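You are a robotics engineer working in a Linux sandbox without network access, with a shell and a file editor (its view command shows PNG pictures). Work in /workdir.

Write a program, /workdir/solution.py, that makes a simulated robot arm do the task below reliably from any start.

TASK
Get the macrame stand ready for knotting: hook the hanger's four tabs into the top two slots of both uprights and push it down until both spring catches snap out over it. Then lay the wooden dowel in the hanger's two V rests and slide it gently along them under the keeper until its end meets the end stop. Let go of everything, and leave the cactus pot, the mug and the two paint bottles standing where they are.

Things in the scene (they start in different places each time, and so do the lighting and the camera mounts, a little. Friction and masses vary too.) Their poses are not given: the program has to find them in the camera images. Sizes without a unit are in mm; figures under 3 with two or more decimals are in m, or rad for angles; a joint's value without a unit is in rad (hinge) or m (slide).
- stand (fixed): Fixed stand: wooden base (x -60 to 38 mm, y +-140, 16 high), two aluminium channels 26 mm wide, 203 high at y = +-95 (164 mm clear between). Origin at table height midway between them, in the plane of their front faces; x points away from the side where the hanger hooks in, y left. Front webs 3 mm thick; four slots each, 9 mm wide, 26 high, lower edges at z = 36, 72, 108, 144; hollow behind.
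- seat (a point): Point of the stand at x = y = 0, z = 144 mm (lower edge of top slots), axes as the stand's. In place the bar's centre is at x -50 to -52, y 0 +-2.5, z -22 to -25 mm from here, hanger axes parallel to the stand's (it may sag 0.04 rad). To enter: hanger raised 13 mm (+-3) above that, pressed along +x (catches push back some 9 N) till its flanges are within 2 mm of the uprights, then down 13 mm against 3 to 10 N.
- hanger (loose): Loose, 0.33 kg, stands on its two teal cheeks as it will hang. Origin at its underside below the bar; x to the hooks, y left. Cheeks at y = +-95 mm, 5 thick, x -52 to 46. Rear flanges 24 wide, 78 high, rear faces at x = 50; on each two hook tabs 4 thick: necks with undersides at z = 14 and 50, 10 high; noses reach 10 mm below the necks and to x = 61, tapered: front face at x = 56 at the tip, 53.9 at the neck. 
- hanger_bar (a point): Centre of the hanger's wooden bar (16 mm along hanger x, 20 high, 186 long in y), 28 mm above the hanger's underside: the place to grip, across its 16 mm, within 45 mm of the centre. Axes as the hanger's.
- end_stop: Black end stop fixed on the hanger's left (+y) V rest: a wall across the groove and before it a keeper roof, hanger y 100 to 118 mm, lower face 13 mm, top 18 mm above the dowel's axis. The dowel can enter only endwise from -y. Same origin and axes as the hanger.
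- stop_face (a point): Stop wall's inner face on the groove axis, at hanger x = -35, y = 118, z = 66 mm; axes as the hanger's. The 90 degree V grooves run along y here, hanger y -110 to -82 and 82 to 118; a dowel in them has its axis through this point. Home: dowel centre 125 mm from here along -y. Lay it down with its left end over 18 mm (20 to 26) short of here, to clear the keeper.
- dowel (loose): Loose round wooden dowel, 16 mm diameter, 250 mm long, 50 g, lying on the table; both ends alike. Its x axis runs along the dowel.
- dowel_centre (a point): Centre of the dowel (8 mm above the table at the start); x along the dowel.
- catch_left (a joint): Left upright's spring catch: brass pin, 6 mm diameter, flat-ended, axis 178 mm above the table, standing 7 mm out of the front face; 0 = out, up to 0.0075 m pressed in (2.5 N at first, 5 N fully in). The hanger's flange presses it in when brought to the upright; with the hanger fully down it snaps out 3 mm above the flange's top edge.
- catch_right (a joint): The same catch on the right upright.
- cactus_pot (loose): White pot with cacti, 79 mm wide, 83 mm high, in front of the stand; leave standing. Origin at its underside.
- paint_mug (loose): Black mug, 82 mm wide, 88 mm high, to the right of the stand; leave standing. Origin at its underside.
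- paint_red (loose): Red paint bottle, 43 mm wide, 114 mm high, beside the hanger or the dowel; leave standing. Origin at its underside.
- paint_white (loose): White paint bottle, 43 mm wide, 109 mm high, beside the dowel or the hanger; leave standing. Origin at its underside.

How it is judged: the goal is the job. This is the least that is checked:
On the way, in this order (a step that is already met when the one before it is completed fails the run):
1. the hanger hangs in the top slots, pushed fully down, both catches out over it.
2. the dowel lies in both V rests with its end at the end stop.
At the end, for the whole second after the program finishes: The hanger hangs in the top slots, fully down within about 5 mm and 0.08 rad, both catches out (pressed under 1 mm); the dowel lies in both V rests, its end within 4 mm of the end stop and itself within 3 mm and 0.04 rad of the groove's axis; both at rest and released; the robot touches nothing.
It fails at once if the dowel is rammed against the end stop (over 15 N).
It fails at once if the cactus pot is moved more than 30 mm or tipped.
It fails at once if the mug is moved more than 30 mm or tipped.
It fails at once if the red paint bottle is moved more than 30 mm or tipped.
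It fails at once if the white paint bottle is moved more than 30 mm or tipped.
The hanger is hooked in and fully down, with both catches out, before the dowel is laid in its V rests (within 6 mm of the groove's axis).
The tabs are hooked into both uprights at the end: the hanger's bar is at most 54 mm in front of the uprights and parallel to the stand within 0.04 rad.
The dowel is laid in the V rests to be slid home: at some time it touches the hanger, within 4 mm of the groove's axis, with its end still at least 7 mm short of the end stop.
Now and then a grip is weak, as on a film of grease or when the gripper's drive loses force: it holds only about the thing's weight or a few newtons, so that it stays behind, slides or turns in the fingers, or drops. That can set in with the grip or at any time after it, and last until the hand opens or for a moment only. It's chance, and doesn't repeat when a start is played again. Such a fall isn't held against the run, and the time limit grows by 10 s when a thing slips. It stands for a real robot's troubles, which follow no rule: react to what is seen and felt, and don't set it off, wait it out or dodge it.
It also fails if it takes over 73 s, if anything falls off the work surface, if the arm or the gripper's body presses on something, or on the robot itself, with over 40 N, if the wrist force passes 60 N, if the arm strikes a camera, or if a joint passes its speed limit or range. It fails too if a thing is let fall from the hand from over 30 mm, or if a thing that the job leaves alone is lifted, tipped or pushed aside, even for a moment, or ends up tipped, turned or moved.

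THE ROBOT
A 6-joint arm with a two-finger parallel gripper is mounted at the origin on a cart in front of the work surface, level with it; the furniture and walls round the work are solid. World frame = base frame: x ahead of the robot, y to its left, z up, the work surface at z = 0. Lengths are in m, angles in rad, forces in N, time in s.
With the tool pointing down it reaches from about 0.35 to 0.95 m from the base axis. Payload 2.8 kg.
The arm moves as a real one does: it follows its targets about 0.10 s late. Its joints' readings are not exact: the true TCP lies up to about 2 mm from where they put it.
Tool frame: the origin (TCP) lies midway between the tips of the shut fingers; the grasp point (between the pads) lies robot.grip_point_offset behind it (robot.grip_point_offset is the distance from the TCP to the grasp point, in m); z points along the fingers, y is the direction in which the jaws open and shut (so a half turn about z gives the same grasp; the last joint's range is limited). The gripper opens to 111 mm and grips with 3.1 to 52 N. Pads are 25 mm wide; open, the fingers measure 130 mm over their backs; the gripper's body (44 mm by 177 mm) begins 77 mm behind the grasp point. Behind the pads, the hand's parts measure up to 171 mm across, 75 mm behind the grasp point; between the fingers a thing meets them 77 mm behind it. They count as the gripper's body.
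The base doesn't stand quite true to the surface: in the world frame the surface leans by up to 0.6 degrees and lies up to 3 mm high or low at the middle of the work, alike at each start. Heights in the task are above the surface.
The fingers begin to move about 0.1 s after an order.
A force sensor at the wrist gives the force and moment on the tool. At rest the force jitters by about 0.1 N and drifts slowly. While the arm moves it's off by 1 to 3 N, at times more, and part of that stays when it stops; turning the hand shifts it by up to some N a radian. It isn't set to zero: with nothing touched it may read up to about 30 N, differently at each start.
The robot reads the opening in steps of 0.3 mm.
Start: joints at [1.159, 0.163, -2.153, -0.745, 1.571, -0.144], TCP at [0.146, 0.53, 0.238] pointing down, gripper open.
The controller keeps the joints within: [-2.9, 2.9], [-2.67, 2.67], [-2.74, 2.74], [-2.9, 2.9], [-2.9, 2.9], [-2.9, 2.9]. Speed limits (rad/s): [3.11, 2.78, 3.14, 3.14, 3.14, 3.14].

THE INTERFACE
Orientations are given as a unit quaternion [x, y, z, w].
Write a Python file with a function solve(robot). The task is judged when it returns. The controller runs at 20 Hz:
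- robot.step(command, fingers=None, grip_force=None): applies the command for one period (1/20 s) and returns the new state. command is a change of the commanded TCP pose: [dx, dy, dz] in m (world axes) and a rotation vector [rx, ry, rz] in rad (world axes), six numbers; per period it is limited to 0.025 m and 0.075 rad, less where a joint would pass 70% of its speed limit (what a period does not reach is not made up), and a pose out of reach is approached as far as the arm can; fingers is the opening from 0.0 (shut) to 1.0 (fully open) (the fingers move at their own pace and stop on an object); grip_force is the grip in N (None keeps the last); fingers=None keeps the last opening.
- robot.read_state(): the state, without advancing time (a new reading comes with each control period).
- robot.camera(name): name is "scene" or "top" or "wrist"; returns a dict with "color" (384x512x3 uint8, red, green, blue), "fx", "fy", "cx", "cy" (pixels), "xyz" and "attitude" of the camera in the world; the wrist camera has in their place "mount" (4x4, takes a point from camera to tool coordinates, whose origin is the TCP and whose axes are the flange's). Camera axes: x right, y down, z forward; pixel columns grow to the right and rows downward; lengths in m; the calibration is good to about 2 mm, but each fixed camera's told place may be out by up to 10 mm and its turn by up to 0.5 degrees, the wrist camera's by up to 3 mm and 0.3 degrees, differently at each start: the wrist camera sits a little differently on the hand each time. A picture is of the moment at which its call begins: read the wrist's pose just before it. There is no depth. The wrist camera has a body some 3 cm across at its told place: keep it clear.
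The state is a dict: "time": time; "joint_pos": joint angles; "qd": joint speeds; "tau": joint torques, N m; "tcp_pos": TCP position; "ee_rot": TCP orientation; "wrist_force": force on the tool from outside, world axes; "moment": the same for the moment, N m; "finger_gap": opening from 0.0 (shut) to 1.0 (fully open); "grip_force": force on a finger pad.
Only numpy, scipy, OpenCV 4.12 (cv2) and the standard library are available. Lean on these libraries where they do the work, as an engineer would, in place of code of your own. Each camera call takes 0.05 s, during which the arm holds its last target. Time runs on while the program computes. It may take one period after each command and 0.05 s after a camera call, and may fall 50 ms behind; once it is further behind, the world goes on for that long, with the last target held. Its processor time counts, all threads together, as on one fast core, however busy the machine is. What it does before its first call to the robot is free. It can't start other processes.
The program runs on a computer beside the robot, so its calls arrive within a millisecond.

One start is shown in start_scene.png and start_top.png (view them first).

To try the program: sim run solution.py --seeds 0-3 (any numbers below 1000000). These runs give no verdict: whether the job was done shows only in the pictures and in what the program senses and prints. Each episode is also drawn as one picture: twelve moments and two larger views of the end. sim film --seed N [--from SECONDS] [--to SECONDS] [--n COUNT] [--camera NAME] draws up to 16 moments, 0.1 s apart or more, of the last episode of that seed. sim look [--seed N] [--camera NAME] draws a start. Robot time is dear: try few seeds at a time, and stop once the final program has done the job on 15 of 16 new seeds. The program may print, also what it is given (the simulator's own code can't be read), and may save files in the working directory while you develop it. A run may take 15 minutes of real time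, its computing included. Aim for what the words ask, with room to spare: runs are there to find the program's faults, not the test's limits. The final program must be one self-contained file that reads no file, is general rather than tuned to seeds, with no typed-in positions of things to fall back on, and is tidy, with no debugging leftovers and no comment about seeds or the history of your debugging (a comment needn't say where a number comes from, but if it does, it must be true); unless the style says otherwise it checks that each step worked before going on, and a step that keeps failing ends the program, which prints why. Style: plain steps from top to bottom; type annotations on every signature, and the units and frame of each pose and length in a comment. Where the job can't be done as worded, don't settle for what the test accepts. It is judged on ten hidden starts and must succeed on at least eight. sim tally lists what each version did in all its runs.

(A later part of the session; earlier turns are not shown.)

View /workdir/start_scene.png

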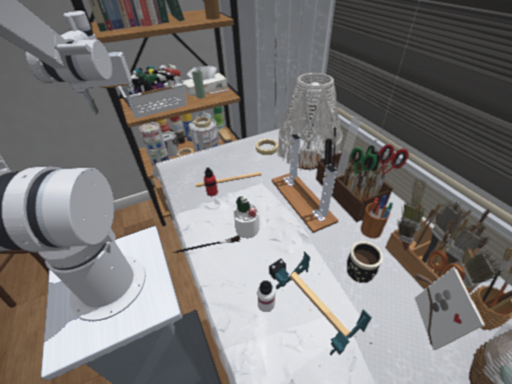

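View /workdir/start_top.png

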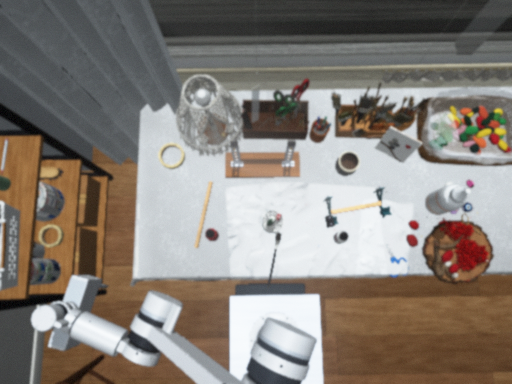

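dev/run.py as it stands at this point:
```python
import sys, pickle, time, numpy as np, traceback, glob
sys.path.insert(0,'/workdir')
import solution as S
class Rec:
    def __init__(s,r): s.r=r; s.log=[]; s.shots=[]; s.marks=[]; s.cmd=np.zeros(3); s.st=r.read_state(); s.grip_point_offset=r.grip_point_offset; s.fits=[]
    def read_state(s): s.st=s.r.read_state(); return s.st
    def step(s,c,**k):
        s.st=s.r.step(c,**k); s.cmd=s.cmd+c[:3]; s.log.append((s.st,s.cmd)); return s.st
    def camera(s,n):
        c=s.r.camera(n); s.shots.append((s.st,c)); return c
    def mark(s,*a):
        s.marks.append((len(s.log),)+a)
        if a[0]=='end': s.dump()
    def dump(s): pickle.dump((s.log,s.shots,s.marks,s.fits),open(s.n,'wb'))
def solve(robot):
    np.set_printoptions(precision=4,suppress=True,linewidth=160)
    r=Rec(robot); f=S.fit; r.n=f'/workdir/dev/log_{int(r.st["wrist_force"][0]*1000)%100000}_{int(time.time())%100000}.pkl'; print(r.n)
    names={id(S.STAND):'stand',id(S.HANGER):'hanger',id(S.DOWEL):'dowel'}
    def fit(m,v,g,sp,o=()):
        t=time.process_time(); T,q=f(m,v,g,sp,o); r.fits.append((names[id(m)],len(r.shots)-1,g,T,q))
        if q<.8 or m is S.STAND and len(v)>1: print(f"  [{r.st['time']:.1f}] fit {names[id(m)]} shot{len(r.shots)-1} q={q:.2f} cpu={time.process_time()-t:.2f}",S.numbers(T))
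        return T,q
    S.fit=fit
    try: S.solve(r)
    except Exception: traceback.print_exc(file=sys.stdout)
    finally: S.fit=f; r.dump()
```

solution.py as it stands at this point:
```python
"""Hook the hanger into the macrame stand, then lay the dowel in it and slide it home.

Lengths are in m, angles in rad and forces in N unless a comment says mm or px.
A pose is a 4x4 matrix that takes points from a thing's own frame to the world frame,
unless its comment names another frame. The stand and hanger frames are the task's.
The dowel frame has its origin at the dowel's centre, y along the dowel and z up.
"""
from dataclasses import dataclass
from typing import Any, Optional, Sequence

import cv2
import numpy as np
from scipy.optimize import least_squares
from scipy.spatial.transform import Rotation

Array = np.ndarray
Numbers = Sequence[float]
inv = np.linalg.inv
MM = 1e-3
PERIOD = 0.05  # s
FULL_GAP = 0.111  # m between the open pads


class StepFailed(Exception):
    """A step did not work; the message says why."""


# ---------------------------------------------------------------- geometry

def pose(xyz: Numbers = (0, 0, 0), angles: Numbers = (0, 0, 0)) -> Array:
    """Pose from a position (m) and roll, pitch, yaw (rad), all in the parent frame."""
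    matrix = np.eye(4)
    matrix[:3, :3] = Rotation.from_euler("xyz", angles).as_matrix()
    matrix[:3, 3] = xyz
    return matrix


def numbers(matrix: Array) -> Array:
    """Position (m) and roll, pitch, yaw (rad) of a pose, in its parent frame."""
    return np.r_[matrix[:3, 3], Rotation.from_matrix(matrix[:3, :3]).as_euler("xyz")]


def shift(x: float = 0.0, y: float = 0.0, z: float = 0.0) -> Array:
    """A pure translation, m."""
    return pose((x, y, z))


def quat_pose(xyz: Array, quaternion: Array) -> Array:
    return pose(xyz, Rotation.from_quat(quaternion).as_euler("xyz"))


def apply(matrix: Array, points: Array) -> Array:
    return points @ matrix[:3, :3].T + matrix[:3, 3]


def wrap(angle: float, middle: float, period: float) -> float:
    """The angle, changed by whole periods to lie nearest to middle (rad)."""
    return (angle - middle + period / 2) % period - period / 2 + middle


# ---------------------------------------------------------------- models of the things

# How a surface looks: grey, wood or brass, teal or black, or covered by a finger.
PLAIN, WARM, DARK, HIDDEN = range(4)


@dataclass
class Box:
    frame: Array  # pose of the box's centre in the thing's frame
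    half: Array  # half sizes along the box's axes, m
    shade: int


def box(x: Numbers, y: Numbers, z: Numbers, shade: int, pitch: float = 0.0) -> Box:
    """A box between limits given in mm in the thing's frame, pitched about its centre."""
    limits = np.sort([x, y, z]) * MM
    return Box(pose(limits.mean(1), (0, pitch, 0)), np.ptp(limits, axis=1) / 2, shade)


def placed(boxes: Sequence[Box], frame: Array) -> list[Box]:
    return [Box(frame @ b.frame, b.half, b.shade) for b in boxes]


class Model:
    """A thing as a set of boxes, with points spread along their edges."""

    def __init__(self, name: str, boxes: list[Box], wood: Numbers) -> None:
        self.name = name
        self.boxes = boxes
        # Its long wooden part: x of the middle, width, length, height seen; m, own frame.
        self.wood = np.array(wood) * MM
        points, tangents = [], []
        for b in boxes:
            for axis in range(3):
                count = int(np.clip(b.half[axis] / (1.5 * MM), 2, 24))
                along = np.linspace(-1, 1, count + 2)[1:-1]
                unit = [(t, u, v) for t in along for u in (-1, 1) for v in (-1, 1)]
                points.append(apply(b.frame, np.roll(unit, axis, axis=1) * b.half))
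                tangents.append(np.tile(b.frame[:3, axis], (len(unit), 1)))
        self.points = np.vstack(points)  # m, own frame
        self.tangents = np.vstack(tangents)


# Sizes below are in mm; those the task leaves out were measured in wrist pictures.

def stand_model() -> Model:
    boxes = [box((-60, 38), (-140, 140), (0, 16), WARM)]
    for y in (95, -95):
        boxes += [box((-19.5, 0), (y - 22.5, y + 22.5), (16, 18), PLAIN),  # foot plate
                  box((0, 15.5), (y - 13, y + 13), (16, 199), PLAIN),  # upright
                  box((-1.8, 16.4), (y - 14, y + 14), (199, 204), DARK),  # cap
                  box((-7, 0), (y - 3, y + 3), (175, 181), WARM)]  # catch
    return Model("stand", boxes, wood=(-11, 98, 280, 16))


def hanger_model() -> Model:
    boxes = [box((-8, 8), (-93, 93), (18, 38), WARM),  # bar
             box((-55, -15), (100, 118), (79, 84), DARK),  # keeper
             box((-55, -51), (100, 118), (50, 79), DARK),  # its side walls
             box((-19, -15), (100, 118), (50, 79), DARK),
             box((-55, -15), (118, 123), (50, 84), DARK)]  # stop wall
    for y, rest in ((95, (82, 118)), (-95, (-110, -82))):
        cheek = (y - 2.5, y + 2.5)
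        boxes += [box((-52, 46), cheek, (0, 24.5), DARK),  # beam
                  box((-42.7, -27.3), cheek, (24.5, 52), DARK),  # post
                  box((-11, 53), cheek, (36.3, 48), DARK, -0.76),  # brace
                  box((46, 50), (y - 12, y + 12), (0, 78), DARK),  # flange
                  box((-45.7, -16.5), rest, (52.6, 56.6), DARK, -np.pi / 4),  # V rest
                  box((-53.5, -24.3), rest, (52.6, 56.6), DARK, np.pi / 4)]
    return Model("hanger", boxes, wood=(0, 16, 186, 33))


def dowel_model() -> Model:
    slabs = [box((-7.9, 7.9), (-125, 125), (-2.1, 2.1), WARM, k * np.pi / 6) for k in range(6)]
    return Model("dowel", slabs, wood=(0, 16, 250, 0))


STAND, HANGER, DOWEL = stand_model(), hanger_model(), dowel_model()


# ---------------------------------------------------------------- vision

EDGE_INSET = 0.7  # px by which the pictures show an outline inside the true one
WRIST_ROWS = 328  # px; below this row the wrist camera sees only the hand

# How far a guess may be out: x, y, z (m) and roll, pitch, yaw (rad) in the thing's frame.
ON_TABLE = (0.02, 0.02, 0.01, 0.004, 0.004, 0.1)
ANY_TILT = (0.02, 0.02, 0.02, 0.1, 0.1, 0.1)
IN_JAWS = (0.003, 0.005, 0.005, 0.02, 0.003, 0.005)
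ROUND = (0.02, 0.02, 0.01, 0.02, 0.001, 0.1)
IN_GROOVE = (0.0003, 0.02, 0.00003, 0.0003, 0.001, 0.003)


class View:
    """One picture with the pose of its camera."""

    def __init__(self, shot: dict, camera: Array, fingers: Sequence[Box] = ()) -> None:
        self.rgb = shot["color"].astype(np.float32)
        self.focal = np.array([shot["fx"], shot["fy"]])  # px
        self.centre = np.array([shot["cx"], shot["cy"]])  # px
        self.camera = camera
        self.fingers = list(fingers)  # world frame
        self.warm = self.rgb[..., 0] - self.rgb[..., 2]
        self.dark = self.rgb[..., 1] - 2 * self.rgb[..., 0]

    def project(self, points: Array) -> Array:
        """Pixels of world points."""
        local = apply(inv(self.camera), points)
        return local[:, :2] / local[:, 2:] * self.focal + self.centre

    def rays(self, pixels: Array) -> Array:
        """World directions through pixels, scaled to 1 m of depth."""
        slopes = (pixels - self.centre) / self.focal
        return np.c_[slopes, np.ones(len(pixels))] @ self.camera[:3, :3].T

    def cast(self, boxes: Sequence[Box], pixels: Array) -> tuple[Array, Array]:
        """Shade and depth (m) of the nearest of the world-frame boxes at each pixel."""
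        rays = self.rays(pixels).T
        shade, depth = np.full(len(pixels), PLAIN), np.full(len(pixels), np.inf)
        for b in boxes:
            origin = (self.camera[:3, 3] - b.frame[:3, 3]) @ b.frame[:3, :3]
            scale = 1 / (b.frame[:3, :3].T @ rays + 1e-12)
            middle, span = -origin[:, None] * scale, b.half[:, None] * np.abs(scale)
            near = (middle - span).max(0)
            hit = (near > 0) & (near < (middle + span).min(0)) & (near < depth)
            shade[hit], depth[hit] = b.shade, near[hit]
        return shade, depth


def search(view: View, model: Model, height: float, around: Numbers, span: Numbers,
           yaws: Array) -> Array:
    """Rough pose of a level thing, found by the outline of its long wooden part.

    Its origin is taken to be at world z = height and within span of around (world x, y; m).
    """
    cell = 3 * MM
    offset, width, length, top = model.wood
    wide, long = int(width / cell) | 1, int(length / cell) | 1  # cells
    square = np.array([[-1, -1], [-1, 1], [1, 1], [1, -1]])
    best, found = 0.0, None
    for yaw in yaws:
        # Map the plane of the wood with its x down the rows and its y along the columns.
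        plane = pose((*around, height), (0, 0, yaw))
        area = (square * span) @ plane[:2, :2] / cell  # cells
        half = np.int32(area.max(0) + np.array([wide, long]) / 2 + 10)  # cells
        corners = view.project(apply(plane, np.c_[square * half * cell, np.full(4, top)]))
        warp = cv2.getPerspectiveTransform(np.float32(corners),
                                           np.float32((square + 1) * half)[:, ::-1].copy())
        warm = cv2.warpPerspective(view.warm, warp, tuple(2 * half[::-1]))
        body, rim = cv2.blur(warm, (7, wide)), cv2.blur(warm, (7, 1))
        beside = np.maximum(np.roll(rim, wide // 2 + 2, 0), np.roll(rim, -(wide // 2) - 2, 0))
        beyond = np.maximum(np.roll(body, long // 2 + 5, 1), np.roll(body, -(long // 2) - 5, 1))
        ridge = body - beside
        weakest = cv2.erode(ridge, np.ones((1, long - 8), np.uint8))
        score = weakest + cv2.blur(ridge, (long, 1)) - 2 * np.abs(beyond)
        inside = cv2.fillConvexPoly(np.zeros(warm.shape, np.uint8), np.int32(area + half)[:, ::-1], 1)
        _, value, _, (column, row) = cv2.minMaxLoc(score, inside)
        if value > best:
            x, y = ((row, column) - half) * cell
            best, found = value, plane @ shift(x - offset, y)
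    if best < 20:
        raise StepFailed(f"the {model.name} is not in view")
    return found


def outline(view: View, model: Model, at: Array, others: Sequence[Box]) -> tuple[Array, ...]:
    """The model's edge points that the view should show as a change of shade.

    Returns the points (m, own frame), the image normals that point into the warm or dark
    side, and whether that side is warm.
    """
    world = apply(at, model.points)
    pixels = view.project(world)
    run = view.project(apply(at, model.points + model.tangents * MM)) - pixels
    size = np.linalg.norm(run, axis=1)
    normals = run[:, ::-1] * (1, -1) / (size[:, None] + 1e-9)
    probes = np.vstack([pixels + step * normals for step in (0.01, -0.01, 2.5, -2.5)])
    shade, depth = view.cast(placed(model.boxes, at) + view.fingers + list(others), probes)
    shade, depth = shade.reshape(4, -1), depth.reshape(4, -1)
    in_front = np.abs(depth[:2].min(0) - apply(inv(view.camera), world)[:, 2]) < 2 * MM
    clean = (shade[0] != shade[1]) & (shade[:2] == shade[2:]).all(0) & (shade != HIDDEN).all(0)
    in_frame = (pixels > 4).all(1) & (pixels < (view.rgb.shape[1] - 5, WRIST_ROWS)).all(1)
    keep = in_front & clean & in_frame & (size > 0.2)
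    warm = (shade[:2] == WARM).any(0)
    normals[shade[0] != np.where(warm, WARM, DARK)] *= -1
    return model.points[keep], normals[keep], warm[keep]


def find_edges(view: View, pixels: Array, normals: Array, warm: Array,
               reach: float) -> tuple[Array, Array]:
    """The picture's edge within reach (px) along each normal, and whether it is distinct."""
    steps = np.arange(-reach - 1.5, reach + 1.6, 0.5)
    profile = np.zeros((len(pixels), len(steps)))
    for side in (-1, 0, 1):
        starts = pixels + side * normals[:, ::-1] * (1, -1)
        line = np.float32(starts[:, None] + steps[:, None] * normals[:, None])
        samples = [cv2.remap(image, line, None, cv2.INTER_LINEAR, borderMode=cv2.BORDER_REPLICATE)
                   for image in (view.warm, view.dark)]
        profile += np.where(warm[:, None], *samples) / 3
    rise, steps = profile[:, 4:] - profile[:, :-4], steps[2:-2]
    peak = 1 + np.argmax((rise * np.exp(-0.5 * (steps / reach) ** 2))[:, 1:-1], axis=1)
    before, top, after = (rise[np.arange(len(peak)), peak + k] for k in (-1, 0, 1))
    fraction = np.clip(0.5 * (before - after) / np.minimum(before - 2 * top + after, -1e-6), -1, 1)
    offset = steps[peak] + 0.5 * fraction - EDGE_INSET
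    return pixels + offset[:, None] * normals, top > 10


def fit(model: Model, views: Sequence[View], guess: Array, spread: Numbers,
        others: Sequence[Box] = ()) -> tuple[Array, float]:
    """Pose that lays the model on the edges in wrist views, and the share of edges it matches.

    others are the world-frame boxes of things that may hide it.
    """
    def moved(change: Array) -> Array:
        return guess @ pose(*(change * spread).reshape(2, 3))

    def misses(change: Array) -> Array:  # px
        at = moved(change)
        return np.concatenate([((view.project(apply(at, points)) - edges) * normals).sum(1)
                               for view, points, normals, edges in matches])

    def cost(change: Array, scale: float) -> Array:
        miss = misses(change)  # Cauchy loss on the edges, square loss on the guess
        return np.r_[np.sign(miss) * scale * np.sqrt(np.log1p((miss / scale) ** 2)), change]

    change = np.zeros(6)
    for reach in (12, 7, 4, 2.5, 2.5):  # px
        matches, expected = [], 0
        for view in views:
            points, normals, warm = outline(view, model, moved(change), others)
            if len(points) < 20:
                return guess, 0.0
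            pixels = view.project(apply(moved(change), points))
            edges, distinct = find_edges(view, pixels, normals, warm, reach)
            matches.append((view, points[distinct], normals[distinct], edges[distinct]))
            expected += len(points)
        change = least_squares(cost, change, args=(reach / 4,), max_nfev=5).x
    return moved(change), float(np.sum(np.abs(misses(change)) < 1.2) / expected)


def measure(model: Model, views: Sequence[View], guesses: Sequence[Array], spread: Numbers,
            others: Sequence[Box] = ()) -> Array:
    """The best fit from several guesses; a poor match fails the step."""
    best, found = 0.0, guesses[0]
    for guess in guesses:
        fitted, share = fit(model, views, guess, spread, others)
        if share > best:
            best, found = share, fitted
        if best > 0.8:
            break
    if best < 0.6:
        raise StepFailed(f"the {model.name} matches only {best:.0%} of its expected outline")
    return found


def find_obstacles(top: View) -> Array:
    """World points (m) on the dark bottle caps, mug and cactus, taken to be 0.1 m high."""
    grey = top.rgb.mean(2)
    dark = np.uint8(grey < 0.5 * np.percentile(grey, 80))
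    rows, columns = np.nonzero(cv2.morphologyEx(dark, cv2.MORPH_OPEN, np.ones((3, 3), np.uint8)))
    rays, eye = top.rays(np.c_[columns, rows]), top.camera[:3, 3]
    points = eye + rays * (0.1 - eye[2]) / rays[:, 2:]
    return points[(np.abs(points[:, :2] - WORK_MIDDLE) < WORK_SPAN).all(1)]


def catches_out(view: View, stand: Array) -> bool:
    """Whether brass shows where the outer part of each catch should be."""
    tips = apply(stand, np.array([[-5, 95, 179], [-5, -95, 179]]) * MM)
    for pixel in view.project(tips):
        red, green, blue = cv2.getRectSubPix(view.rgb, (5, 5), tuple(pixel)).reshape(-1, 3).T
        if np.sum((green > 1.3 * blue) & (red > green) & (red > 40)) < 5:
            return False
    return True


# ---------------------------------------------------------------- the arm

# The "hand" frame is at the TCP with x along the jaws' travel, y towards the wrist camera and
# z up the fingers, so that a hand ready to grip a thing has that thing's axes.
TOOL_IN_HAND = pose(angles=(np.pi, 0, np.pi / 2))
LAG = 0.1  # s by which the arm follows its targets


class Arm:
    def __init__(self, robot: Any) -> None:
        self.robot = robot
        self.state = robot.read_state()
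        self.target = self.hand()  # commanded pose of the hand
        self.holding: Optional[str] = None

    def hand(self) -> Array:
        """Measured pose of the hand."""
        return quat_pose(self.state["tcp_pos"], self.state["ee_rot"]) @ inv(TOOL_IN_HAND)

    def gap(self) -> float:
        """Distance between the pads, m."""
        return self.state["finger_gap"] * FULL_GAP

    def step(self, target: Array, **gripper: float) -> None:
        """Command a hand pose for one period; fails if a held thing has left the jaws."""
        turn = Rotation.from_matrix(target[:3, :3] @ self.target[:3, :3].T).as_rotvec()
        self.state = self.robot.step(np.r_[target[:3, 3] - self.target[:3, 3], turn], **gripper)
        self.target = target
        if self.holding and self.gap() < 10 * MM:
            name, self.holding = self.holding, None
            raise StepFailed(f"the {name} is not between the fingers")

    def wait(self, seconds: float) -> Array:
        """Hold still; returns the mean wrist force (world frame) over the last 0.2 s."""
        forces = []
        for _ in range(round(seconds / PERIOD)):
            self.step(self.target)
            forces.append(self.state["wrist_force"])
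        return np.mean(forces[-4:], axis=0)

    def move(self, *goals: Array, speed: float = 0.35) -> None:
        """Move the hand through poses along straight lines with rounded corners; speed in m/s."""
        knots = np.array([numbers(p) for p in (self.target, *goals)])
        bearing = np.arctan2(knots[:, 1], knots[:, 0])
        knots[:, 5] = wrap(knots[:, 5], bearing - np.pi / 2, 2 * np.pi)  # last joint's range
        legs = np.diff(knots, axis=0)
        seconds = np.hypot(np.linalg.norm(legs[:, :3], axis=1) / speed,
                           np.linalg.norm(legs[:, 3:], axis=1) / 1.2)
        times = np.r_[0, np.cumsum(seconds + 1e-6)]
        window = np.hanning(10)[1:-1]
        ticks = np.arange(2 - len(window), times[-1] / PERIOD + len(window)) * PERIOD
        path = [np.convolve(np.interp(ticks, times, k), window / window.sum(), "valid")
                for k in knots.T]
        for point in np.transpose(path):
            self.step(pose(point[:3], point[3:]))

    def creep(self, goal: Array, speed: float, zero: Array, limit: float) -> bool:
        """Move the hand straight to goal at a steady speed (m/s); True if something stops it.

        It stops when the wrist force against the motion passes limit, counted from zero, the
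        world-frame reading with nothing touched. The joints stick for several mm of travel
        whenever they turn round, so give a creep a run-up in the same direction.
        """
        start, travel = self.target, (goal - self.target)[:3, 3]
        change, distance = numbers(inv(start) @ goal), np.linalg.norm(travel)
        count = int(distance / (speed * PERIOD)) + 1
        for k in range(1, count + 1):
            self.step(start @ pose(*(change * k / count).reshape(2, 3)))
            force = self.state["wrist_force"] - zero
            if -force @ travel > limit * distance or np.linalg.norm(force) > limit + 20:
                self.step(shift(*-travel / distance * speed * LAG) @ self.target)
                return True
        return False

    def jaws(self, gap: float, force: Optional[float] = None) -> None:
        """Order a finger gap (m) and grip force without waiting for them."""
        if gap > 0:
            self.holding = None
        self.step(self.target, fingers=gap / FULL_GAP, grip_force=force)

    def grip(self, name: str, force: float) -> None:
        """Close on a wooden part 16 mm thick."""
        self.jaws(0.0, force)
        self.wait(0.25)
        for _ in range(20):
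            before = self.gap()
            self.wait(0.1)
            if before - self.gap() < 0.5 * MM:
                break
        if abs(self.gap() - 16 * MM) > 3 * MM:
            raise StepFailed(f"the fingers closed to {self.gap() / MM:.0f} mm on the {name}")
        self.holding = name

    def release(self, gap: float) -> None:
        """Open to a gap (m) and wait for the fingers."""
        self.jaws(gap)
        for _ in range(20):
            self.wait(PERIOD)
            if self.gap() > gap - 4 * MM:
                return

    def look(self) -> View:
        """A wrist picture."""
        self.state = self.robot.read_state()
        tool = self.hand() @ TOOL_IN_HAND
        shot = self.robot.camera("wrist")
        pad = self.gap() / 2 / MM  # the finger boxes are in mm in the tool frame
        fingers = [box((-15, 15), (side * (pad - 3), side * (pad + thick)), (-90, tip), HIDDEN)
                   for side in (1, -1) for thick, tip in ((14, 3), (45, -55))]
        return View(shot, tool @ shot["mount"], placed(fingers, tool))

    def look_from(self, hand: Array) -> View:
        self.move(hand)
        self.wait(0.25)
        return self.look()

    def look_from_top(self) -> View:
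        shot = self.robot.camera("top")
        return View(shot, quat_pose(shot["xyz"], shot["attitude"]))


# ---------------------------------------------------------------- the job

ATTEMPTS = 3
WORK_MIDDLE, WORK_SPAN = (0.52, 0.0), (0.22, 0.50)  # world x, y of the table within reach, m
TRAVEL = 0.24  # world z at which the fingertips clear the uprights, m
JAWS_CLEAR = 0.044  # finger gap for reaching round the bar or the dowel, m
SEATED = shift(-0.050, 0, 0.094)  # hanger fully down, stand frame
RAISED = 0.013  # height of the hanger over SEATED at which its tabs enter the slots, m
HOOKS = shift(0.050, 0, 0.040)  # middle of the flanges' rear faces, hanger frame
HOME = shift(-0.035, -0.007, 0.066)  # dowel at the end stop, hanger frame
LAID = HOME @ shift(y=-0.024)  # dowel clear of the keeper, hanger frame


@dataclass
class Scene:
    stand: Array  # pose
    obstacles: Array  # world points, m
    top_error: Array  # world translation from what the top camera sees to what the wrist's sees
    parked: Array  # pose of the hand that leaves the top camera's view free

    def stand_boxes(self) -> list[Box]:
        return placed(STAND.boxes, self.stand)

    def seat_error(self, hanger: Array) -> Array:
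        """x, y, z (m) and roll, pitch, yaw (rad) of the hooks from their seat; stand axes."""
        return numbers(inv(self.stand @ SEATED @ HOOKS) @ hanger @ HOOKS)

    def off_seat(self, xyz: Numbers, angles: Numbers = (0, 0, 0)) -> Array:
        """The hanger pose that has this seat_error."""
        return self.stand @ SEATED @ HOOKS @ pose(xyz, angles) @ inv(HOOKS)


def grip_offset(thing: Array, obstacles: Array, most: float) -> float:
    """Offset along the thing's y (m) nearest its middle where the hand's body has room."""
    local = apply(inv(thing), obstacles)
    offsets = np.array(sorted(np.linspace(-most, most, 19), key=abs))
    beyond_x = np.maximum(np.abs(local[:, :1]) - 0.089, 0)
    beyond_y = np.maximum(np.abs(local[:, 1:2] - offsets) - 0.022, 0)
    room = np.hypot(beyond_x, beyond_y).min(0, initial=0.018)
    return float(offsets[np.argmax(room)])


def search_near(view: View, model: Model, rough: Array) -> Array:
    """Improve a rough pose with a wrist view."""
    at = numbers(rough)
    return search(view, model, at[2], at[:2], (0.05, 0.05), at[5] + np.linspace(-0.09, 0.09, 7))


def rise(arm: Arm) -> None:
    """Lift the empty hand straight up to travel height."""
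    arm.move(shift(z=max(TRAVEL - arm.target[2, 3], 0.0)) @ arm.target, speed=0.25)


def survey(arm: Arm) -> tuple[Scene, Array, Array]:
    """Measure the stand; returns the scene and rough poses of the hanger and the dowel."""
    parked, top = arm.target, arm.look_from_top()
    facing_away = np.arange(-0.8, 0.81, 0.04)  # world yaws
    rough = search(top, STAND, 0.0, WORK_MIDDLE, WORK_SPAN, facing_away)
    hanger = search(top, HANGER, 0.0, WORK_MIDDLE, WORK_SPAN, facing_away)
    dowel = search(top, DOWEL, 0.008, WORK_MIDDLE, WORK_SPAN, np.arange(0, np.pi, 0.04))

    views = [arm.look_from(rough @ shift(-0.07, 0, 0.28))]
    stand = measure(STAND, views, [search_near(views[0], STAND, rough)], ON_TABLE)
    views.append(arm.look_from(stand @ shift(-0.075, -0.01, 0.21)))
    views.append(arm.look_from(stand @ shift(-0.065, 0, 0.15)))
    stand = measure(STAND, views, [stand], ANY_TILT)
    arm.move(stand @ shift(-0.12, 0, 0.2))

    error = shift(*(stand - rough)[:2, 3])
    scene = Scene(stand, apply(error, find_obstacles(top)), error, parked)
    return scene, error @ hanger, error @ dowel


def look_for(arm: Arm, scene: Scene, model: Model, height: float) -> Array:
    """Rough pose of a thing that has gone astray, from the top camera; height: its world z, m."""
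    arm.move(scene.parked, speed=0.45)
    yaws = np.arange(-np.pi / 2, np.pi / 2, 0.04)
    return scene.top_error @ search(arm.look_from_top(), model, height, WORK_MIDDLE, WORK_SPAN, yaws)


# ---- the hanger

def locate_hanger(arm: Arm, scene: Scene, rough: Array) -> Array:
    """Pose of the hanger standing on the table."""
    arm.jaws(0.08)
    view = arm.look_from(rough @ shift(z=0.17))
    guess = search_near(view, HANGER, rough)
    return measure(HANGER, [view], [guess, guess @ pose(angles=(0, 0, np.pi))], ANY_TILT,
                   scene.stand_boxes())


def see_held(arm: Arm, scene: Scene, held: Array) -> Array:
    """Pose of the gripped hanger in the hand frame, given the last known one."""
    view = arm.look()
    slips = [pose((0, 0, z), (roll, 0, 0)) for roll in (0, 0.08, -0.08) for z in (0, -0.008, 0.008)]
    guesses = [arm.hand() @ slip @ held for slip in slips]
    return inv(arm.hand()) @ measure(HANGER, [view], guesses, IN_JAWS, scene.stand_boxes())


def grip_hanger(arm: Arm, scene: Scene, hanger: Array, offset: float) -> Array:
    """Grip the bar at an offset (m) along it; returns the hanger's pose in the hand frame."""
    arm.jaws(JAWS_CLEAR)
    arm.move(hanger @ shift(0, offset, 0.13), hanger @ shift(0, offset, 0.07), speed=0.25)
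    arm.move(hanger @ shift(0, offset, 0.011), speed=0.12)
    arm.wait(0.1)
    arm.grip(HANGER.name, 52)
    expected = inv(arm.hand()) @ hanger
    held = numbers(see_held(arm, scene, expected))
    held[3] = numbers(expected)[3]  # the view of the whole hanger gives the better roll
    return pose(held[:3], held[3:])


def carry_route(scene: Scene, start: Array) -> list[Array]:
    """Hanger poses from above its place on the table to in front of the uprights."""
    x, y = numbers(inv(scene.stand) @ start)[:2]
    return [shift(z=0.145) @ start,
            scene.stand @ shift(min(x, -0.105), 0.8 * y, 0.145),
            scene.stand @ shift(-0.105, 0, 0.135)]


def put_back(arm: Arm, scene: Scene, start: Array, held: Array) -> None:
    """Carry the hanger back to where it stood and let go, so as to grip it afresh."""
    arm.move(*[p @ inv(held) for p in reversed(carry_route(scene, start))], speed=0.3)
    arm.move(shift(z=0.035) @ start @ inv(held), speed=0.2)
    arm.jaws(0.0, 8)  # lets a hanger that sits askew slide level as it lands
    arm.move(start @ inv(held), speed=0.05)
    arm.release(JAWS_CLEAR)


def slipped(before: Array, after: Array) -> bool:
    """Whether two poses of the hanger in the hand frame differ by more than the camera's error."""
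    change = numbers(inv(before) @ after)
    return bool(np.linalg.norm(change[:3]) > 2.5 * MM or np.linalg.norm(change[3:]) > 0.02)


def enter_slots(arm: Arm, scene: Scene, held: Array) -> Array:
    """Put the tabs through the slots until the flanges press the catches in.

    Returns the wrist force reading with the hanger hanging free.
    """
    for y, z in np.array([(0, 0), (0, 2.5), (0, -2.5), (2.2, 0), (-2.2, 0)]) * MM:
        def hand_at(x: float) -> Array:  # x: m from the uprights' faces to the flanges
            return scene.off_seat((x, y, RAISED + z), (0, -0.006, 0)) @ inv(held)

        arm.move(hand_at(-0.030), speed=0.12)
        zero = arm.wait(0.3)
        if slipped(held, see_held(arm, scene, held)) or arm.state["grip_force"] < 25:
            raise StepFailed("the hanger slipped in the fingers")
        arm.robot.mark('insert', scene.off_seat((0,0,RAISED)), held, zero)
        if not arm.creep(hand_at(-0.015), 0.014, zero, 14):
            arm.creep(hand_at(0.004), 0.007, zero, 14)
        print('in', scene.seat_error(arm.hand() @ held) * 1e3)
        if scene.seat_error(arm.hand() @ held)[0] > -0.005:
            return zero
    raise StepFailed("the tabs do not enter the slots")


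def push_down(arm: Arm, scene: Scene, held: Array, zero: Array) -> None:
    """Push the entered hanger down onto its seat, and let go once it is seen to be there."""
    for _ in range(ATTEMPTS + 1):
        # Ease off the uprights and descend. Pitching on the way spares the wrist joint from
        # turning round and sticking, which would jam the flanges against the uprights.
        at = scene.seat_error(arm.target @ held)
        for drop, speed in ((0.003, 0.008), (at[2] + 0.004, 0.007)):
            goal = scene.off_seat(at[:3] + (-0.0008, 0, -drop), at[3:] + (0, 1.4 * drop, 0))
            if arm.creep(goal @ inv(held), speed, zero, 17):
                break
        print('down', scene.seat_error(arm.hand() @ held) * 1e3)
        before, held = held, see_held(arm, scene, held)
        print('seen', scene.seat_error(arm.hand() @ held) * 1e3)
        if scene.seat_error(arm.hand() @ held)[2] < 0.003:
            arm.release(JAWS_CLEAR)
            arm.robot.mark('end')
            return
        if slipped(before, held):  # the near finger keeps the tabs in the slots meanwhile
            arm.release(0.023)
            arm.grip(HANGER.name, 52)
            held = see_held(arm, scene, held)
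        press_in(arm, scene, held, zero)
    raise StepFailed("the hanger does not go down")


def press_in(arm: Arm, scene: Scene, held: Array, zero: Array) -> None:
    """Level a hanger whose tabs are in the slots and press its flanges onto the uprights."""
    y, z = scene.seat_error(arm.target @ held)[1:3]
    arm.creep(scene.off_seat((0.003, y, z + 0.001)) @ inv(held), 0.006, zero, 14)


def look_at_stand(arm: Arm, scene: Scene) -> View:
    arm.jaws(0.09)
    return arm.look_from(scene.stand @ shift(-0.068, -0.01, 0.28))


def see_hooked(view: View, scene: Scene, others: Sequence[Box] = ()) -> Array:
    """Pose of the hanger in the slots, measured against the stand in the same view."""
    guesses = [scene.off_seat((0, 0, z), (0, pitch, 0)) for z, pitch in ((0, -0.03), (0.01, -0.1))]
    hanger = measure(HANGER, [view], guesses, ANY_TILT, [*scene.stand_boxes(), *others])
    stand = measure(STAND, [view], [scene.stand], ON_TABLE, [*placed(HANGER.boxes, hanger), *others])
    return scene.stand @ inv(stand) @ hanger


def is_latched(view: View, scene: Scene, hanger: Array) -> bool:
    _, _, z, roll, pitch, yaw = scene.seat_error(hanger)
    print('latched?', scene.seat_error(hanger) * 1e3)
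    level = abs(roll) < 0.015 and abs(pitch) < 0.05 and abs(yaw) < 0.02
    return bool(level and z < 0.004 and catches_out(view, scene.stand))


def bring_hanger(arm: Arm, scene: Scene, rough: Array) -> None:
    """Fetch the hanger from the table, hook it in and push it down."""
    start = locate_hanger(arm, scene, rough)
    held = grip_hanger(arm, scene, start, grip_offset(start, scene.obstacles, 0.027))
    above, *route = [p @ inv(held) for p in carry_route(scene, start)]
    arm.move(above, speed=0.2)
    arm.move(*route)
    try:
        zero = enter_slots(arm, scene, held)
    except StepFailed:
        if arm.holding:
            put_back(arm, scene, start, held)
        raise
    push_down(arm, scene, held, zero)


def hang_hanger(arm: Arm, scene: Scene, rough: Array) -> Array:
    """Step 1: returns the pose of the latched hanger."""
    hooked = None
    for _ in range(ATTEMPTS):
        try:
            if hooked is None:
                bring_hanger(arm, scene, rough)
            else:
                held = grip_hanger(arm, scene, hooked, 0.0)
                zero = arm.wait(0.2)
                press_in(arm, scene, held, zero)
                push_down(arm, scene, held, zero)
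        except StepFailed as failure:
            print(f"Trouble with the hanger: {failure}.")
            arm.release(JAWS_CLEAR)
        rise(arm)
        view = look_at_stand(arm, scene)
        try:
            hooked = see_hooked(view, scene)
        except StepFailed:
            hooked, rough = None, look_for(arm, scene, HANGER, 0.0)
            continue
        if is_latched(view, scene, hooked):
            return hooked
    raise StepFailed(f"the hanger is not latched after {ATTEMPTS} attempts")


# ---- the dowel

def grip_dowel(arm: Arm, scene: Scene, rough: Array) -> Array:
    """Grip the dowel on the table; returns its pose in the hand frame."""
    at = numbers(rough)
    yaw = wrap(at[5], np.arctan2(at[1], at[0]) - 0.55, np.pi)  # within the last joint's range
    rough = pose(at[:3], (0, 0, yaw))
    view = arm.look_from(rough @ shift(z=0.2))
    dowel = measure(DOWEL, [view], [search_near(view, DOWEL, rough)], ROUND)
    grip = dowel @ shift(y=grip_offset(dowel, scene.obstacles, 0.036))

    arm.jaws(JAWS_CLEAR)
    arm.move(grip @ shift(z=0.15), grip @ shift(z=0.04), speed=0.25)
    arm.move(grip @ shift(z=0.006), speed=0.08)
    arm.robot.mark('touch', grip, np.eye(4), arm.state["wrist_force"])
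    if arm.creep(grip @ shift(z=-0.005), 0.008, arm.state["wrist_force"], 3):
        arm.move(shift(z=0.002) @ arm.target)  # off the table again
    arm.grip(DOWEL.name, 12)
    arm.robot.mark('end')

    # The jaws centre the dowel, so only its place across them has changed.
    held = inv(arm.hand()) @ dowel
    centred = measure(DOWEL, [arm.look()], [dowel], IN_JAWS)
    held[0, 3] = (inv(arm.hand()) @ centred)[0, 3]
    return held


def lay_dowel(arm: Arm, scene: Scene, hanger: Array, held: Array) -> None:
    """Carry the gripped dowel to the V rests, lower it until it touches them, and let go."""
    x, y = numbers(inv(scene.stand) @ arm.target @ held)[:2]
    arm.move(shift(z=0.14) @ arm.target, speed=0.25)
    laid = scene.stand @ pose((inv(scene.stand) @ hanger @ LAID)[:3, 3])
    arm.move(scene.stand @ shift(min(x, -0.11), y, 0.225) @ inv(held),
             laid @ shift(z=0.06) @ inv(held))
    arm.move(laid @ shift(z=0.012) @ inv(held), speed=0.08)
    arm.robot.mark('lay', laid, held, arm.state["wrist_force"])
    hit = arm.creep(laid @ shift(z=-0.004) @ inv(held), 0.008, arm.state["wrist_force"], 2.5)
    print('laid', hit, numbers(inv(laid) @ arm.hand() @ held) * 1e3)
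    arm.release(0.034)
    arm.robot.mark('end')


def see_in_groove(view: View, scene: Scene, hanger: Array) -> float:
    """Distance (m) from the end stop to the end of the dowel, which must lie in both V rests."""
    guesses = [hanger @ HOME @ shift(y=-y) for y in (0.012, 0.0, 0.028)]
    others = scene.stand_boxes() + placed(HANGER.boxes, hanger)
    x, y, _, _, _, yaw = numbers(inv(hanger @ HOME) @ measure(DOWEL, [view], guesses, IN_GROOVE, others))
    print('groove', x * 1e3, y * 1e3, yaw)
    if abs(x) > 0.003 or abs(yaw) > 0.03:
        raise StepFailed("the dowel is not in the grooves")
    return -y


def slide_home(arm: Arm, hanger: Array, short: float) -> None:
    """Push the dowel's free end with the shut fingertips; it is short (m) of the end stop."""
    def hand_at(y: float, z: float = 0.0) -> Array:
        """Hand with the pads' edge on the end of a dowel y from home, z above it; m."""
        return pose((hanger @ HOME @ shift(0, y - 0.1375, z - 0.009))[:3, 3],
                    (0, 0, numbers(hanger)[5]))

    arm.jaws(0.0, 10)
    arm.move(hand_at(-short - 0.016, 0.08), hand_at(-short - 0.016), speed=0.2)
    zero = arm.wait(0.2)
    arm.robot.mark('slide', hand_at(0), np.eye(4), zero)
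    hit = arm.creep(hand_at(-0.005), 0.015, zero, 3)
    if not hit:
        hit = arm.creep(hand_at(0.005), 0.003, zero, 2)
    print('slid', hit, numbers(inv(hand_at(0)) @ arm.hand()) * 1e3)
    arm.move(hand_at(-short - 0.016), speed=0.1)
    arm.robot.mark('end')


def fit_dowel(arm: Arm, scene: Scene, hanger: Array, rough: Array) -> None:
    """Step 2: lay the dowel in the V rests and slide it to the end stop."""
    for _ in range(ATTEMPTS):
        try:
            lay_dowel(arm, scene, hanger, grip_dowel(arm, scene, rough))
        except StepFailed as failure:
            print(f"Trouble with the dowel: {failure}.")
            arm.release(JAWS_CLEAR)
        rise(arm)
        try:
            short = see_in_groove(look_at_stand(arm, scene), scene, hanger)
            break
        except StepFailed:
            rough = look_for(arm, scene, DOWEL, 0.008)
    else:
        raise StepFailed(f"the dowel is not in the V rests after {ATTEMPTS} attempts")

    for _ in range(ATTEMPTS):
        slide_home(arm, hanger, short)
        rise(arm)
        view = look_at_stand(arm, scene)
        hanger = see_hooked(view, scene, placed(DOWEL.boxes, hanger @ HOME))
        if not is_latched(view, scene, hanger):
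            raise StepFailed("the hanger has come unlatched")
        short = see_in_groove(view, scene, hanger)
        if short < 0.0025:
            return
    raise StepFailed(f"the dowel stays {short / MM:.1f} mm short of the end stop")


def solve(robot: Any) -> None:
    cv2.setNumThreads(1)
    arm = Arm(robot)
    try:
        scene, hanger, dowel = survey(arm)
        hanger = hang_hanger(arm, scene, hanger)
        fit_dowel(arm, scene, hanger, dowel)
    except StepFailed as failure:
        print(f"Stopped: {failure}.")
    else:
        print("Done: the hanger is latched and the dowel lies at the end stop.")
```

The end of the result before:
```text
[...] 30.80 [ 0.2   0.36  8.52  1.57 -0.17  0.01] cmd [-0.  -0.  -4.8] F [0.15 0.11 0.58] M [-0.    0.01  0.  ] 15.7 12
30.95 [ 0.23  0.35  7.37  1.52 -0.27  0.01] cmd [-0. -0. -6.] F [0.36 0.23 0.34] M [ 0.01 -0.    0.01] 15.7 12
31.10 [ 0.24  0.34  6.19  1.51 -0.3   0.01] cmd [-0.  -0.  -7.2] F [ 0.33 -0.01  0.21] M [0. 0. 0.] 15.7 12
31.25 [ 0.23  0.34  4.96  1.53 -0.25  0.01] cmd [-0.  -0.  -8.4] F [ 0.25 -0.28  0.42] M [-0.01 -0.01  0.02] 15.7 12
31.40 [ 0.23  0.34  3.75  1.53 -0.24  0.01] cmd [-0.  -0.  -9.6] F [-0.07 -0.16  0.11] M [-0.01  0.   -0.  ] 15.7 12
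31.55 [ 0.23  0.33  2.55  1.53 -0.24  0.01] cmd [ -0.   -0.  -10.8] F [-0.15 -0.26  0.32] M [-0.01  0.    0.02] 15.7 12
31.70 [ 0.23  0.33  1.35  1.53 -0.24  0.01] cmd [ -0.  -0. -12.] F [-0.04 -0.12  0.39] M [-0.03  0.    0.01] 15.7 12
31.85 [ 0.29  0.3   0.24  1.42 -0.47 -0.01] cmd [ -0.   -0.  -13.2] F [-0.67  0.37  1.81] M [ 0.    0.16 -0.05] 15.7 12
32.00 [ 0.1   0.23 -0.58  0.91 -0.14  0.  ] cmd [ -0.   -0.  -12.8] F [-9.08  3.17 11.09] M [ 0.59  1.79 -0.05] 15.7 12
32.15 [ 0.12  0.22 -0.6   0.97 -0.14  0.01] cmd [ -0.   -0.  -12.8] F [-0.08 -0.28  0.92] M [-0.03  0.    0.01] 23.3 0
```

```bash
cd /workdir; python3 - <<'E'
s=open('solution.py').read()
s=s.replace("RAISED = 0.013  #","RAISED = 0.014  #").replace("(-0.0008, 0, -drop)","(-0.0005, 0, -drop)").replace("if best > 0.8:","if best > 0.73:")
s=s.replace('''    hit = arm.creep(laid @ shift(z=-0.004) @ inv(held), 0.008, arm.state["wrist_force"], 2.5)
''','''    zero = arm.state["wrist_force"]
    hit = arm.creep(laid @ shift(z=0.003) @ inv(held), 0.010, zero, 3)
    if not hit:
        hit = arm.creep(laid @ shift(z=-0.004) @ inv(held), 0.004, zero, 2)
''')
open('solution.py','w').write(s)
E
sim run dev/run.py --seeds 5-12 | grep -v drawn
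```

```text
seed 5: ran (41.9 s, 0.4 s of it while the program computed)
  peaks (forces smoothed over 0.04 s; joint_speed as a share of its limit): {'wrist_N': 30.62, 'joint_speed': 0.32}
  printed:
    /workdir/dev/log_3764_19643.pkl
      [4.8] fit stand shot3 q=0.92 cpu=0.09 [ 0.6285 -0.0161 -0.001   0.0083  0.0103 -0.0504]
      [12.6] fit hanger shot6 q=0.76 cpu=0.06 [ 0.5498 -0.013   0.1081  0.0077  0.0069 -0.0494]
    in [-1.6656  0.4305 13.6344  1.0119 -3.1299 -0.1117]
    down [-1.2677  0.3192 -0.7723  0.0909 16.1826  0.2966]
      [18.2] fit hanger shot7 q=0.77 cpu=0.06 [ 0.5769 -0.0142  0.0942  0.0083  0.0245 -0.0514]
    seen [-2.0189  0.0152 -0.0155  0.0614 14.2021 -1.2005]
    latched? [ -1.3426   0.2902   1.5917  -0.1746 -32.1865  -1.3222]
    laid True [ 0.2406  0.6544 -0.6788  1.4936 -0.5963  0.368 ]
    groove -0.6094719044532626 -23.238282860743745 0.0003175472650816136
    slid True [ 0.1068 -3.3427  0.661   0.32   -0.0295 -0.2065]
    latched? [ -1.4256   0.4614   1.9124  -1.241  -32.3811  -1.0404]
    groove -0.6216950206948679 1.154067545149861 0.00029076757583216335
    Done: the hanger is latched and the dowel lies at the end stop.
seed 6: ran (43.93 s, 0.53 s of it while the program computed)
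  peaks (forces smoothed over 0.04 s; joint_speed as a share of its limit): {'wrist_N': 27.96, 'joint_speed': 0.36}
  printed:
    /workdir/dev/log_91529_19643.pkl
      [4.8] fit stand shot3 q=0.92 cpu=0.11 [ 0.6211 -0.0393  0.0027  0.0076  0.0108 -0.012 ]
    in [-0.9735  0.4678 13.5601  1.8826 -3.0212 -0.5434]
    down [-0.6121  0.6393 -1.196   2.2665 18.0522  0.0637]
      [18.2] fit hanger shot7 q=0.74 cpu=0.07 [ 0.5702 -0.0391  0.0977  0.0077  0.0262 -0.014 ]
    seen [-1.3467  0.2228 -0.3186  0.1587 15.3744 -2.0607]
    latched? [ -1.4899   0.5046   1.6597  -1.4736 -35.5935  -0.7911]
    laid True [ 0.1449 -0.0373 -0.492   1.1962 -0.4441 -0.6168]
    groove -0.41378000476699484 -24.079266725841723 0.0009440657920283305
    slid True [ 0.2324 -0.9744  0.6904  1.4264 -0.5226 -0.154 ]
    latched? [ -1.4409   0.5452   1.3383  -4.0006 -36.8665  -1.1372]
    groove -0.47564101821284677 0.5449226995931089 0.0010089729079498398
    Done: the hanger is latched and the dowel lies at the end stop.
seed 7: ran (62.53 s, 0.98 s of it while the program computed)
  peaks (forces smoothed over 0.04 s; joint_speed as a share of its limit): {'wrist_N': 29.74, 'joint_speed': 0.38}
  printed:
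    /workdir/dev/log_4463_19642.pkl
      [5.0] fit stand shot3 q=0.90 cpu=0.07 [ 0.6109 -0.0198  0.0013  0.0049  0.0107 -0.1451]
      [9.5] fit hanger shot5 q=0.76 cpu=0.04 [ 0.4512 -0.2699  0.0012  0.0072 -0.0012  0.0276]
    Trouble with the hanger: the hanger slipped in the fingers.
      [19.7] fit hanger shot7 q=0.20 cpu=0.06 [ 0.5603 -0.0184  0.0906  0.0061  0.0163 -0.1036]
      [19.7] fit hanger shot7 q=0.18 cpu=0.05 [ 0.5663 -0.017   0.1175  0.0234 -0.2051 -0.1607]
      [27.3] fit hanger shot10 q=0.77 cpu=0.07 [ 0.4513 -0.2701  0.0008  0.0089 -0.0003  0.0338]
    in [-1.3894  0.5224 13.6327  2.1536 -3.0797 -0.4816]
    down [-0.9638  0.5807 -1.0946  1.0523 16.8739  0.4098]
      [36.3] fit hanger shot12 q=0.75 cpu=0.04 [ 0.5615 -0.013   0.0974 -0.0036  0.0264 -0.1432]
    seen [-0.2629  0.4854  0.7495 -8.5877 15.6748  1.803 ]
    latched? [ -1.5531  -0.0427   1.71    -0.1429 -31.4889  -0.8295]
    laid True [ 0.0852  0.6199 -0.9515  1.3428 -0.3448  0.4933]
    groove -0.39253441837550085 -22.994305752752375 0.0005405747197518211
    slid True [ 0.1285 -0.8918  0.6435  1.4721 -0.2612 -0.3609]
    latched? [ -1.3931  -0.0354   1.3051  -3.2983 -34.6691  -1.3977]
    groove -0.5304515343291794 0.4711445481981047 0.00045317131760114736
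    Done: the hanger is latched and the dowel lies at the end stop.
seed 8: ran (42.63 s, 0.42 s of it while the program computed)
  peaks (forces smoothed over 0.04 s; joint_speed as a share of its limit): {'wrist_N': 27.93, 'joint_speed': 0.35}
  printed:
    /workdir/dev/log_99722_19642.pkl
      [4.7] fit stand shot3 q=0.90 cpu=0.07 [ 0.6273 -0.0477  0.001   0.0074  0.0089 -0.0722]
    in [-1.8194  0.4372 13.762   1.3361 -3.5647 -0.3557]
    down [-1.4024  0.5955 -0.7321  1.7755 15.7038  0.3502]
      [18.3] fit hanger shot7 q=0.79 cpu=0.05 [ 0.5757 -0.0443  0.0962  0.007   0.0222 -0.0738]
    seen [-2.0632  0.309   0.1607 -0.3507 13.2729 -1.7049]
    latched? [ -1.474    0.9147   1.87     0.0848 -35.2858  -1.3096]
    laid True [ 0.2282  0.6376 -0.4659  1.3864 -0.5895  0.3814]
    groove -0.4203770621674652 -23.192391500176907 0.0004974907767675292
    slid True [ 0.1416 -0.7323  0.6622  1.083  -0.2469 -0.1282]
    latched? [ -1.5204   0.8654   2.1923  -0.7545 -36.1293  -0.8251]
    groove -0.4510326387331398 0.7400330659514476 -7.176507390952146e-05
    Done: the hanger is latched and the dowel lies at the end stop.
seed 9: stopped at 35.08 s: the force at the wrist passed 60 N (35.08 s, 0.68 s of it while the program computed)
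  peaks (forces smoothed over 0.04 s; joint_speed as a share of its limit): {'wrist_N': 71.97, 'joint_speed': 0.42}
  printed:
    /workdir/dev/log_91630_19697.pkl
      [4.9] fit stand shot3 q=0.92 cpu=0.13 [ 0.6423 -0.0265  0.0011  0.0106  0.0087  0.1131]
    Trouble with the hanger: the hanger is not between the fingers.
      [12.8] fit hanger shot6 q=0.24 cpu=0.06 [ 0.5925 -0.034   0.1136  0.0492 -0.0743  0.1046]
      [12.8] fit hanger shot6 q=0.24 cpu=0.05 [ 0.5925 -0.0339  0.1139  0.0508 -0.0758  0.1042]
    in [-1.7468  0.4648 13.8048  2.3989 -3.8402 -0.6437]
    down [-1.3621  0.6353 -0.7548  2.2578 16.3278  0.4719]
      [29.4] fit hanger shot11 q=0.76 cpu=0.04 [ 0.5909 -0.0329  0.0964  0.0106  0.0222  0.112 ]
    seen [-2.0881  0.3148  0.1843  0.0898 13.501  -1.2621]
    latched? [ -1.4796   1.1686   1.6661  -0.6549 -32.0471   0.4697]
seed 10: ran (44.07 s, 0.47 s of it while the program computed)
  peaks (forces smoothed over 0.04 s; joint_speed as a share of its limit): {'wrist_N': 31.49, 'joint_speed': 0.34}
  printed:
    /workdir/dev/log_5289_19700.pkl
      [4.8] fit stand shot3 q=0.92 cpu=0.11 [ 0.6356 -0.0061 -0.0013  0.0074  0.014  -0.1884]
    in [-1.0542  0.6037 13.5338  1.9432 -2.9684  0.3614]
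    down [-0.6176  0.4907 -0.9026  0.8635 16.699   0.5764]
      [18.4] fit hanger shot7 q=0.77 cpu=0.06 [ 0.5859  0.0028  0.0938  0.0085  0.0308 -0.1887]
    seen [-1.1465  0.0942 -0.4892  1.0492 16.7795 -0.4658]
    latched? [ -1.5004   0.759    1.4249  -2.8276 -32.7169  -0.89  ]
    laid True [ 0.1606  0.0909 -0.3649  1.5373 -0.5185 -0.8076]
    groove -0.6595664740265406 -23.93963464156962 -0.00012662225741625954
    slid True [ 0.1717  0.2916  0.7051  1.3063 -0.5451 -0.3223]
    latched? [ -1.5683   0.6966   1.5378  -2.8301 -33.7028  -0.767 ]
    groove -0.6142674928445446 0.7776516036937242 0.00046115285364481623
    Done: the hanger is latched and the dowel lies at the end stop.
seed 11: ran (43.37 s, 0.47 s of it while the program computed)
  peaks (forces smoothed over 0.04 s; joint_speed as a share of its limit): {'wrist_N': 26.14, 'joint_speed': 0.36}
  printed:
    /workdir/dev/log_87503_19701.pkl
      [4.8] fit stand shot3 q=0.94 cpu=0.12 [ 0.632   0.0179 -0.0003  0.0073  0.0065  0.1238]
    in [-2.1657  0.3974 13.6198  1.7725 -3.2354 -0.518 ]
    down [-1.811   0.7272 -0.5792  2.4159 15.5869  0.1964]
      [18.1] fit hanger shot7 q=0.77 cpu=0.05 [0.5801 0.0112 0.0949 0.0072 0.0195 0.1221]
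    seen [-2.4928  0.3771  0.1812 -0.0869 12.9224 -1.7757]
    latched? [ -1.4073   0.8001   1.2936  -4.1037 -33.5285  -0.6215]
    laid True [ 0.182   0.213   1.0959  1.2155 -0.3653 -0.1275]
    groove -0.37179504149220666 -23.556573742732706 0.0008532333992983977
    slid True [ 0.2275  1.086   0.7165  0.9363 -0.3037 -0.2001]
    latched? [ -1.3649   0.7785   1.2082  -4.0227 -36.8708  -0.1491]
    groove -0.3570370592972383 0.4878704563165692 9.539133526434139e-05
    Done: the hanger is latched and the dowel lies at the end stop.
seed 12: ran (45.29 s, 0.59 s of it while the program computed)
  peaks (forces smoothed over 0.04 s; joint_speed as a share of its limit): {'wrist_N': 32.65, 'joint_speed': 0.38}
  printed:
    /workdir/dev/log_6342_19741.pkl
      [4.8] fit stand shot3 q=0.90 cpu=0.11 [ 0.6187  0.0333  0.0022  0.008   0.0141 -0.1279]
    in [-1.1407  0.3806 13.5717  0.9922 -3.0018  0.0323]
    down [-0.7151  0.2424 -0.6186 -0.178  17.0084 -0.0976]
      [18.2] fit hanger shot7 q=0.76 cpu=0.04 [ 0.5684  0.0391  0.0978  0.0068  0.0283 -0.1292]
    seen [-1.3919  0.0213  0.132  -1.1827 14.2201 -1.413 ]
    latched? [ -1.4429   0.4564   1.4513  -0.2387 -30.1349  -0.3674]
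    laid True [ 0.2119  0.8825 -0.8412  2.0117 -0.8688  0.7085]
    groove -0.7385960356195431 -22.245682315678515 -3.826252934671176e-05
    slid True [ 0.2374 -2.1721  0.7153  1.3398 -0.7061 -0.165 ]
    latched? [ -1.4577   0.4575   1.6006  -1.4084 -35.4061  -0.6869]
    groove -0.7197674784578112 0.5625848020169161 0.0010153949466700386
    Done: the hanger is latched and the dowel lies at the end stop.
8 run
```

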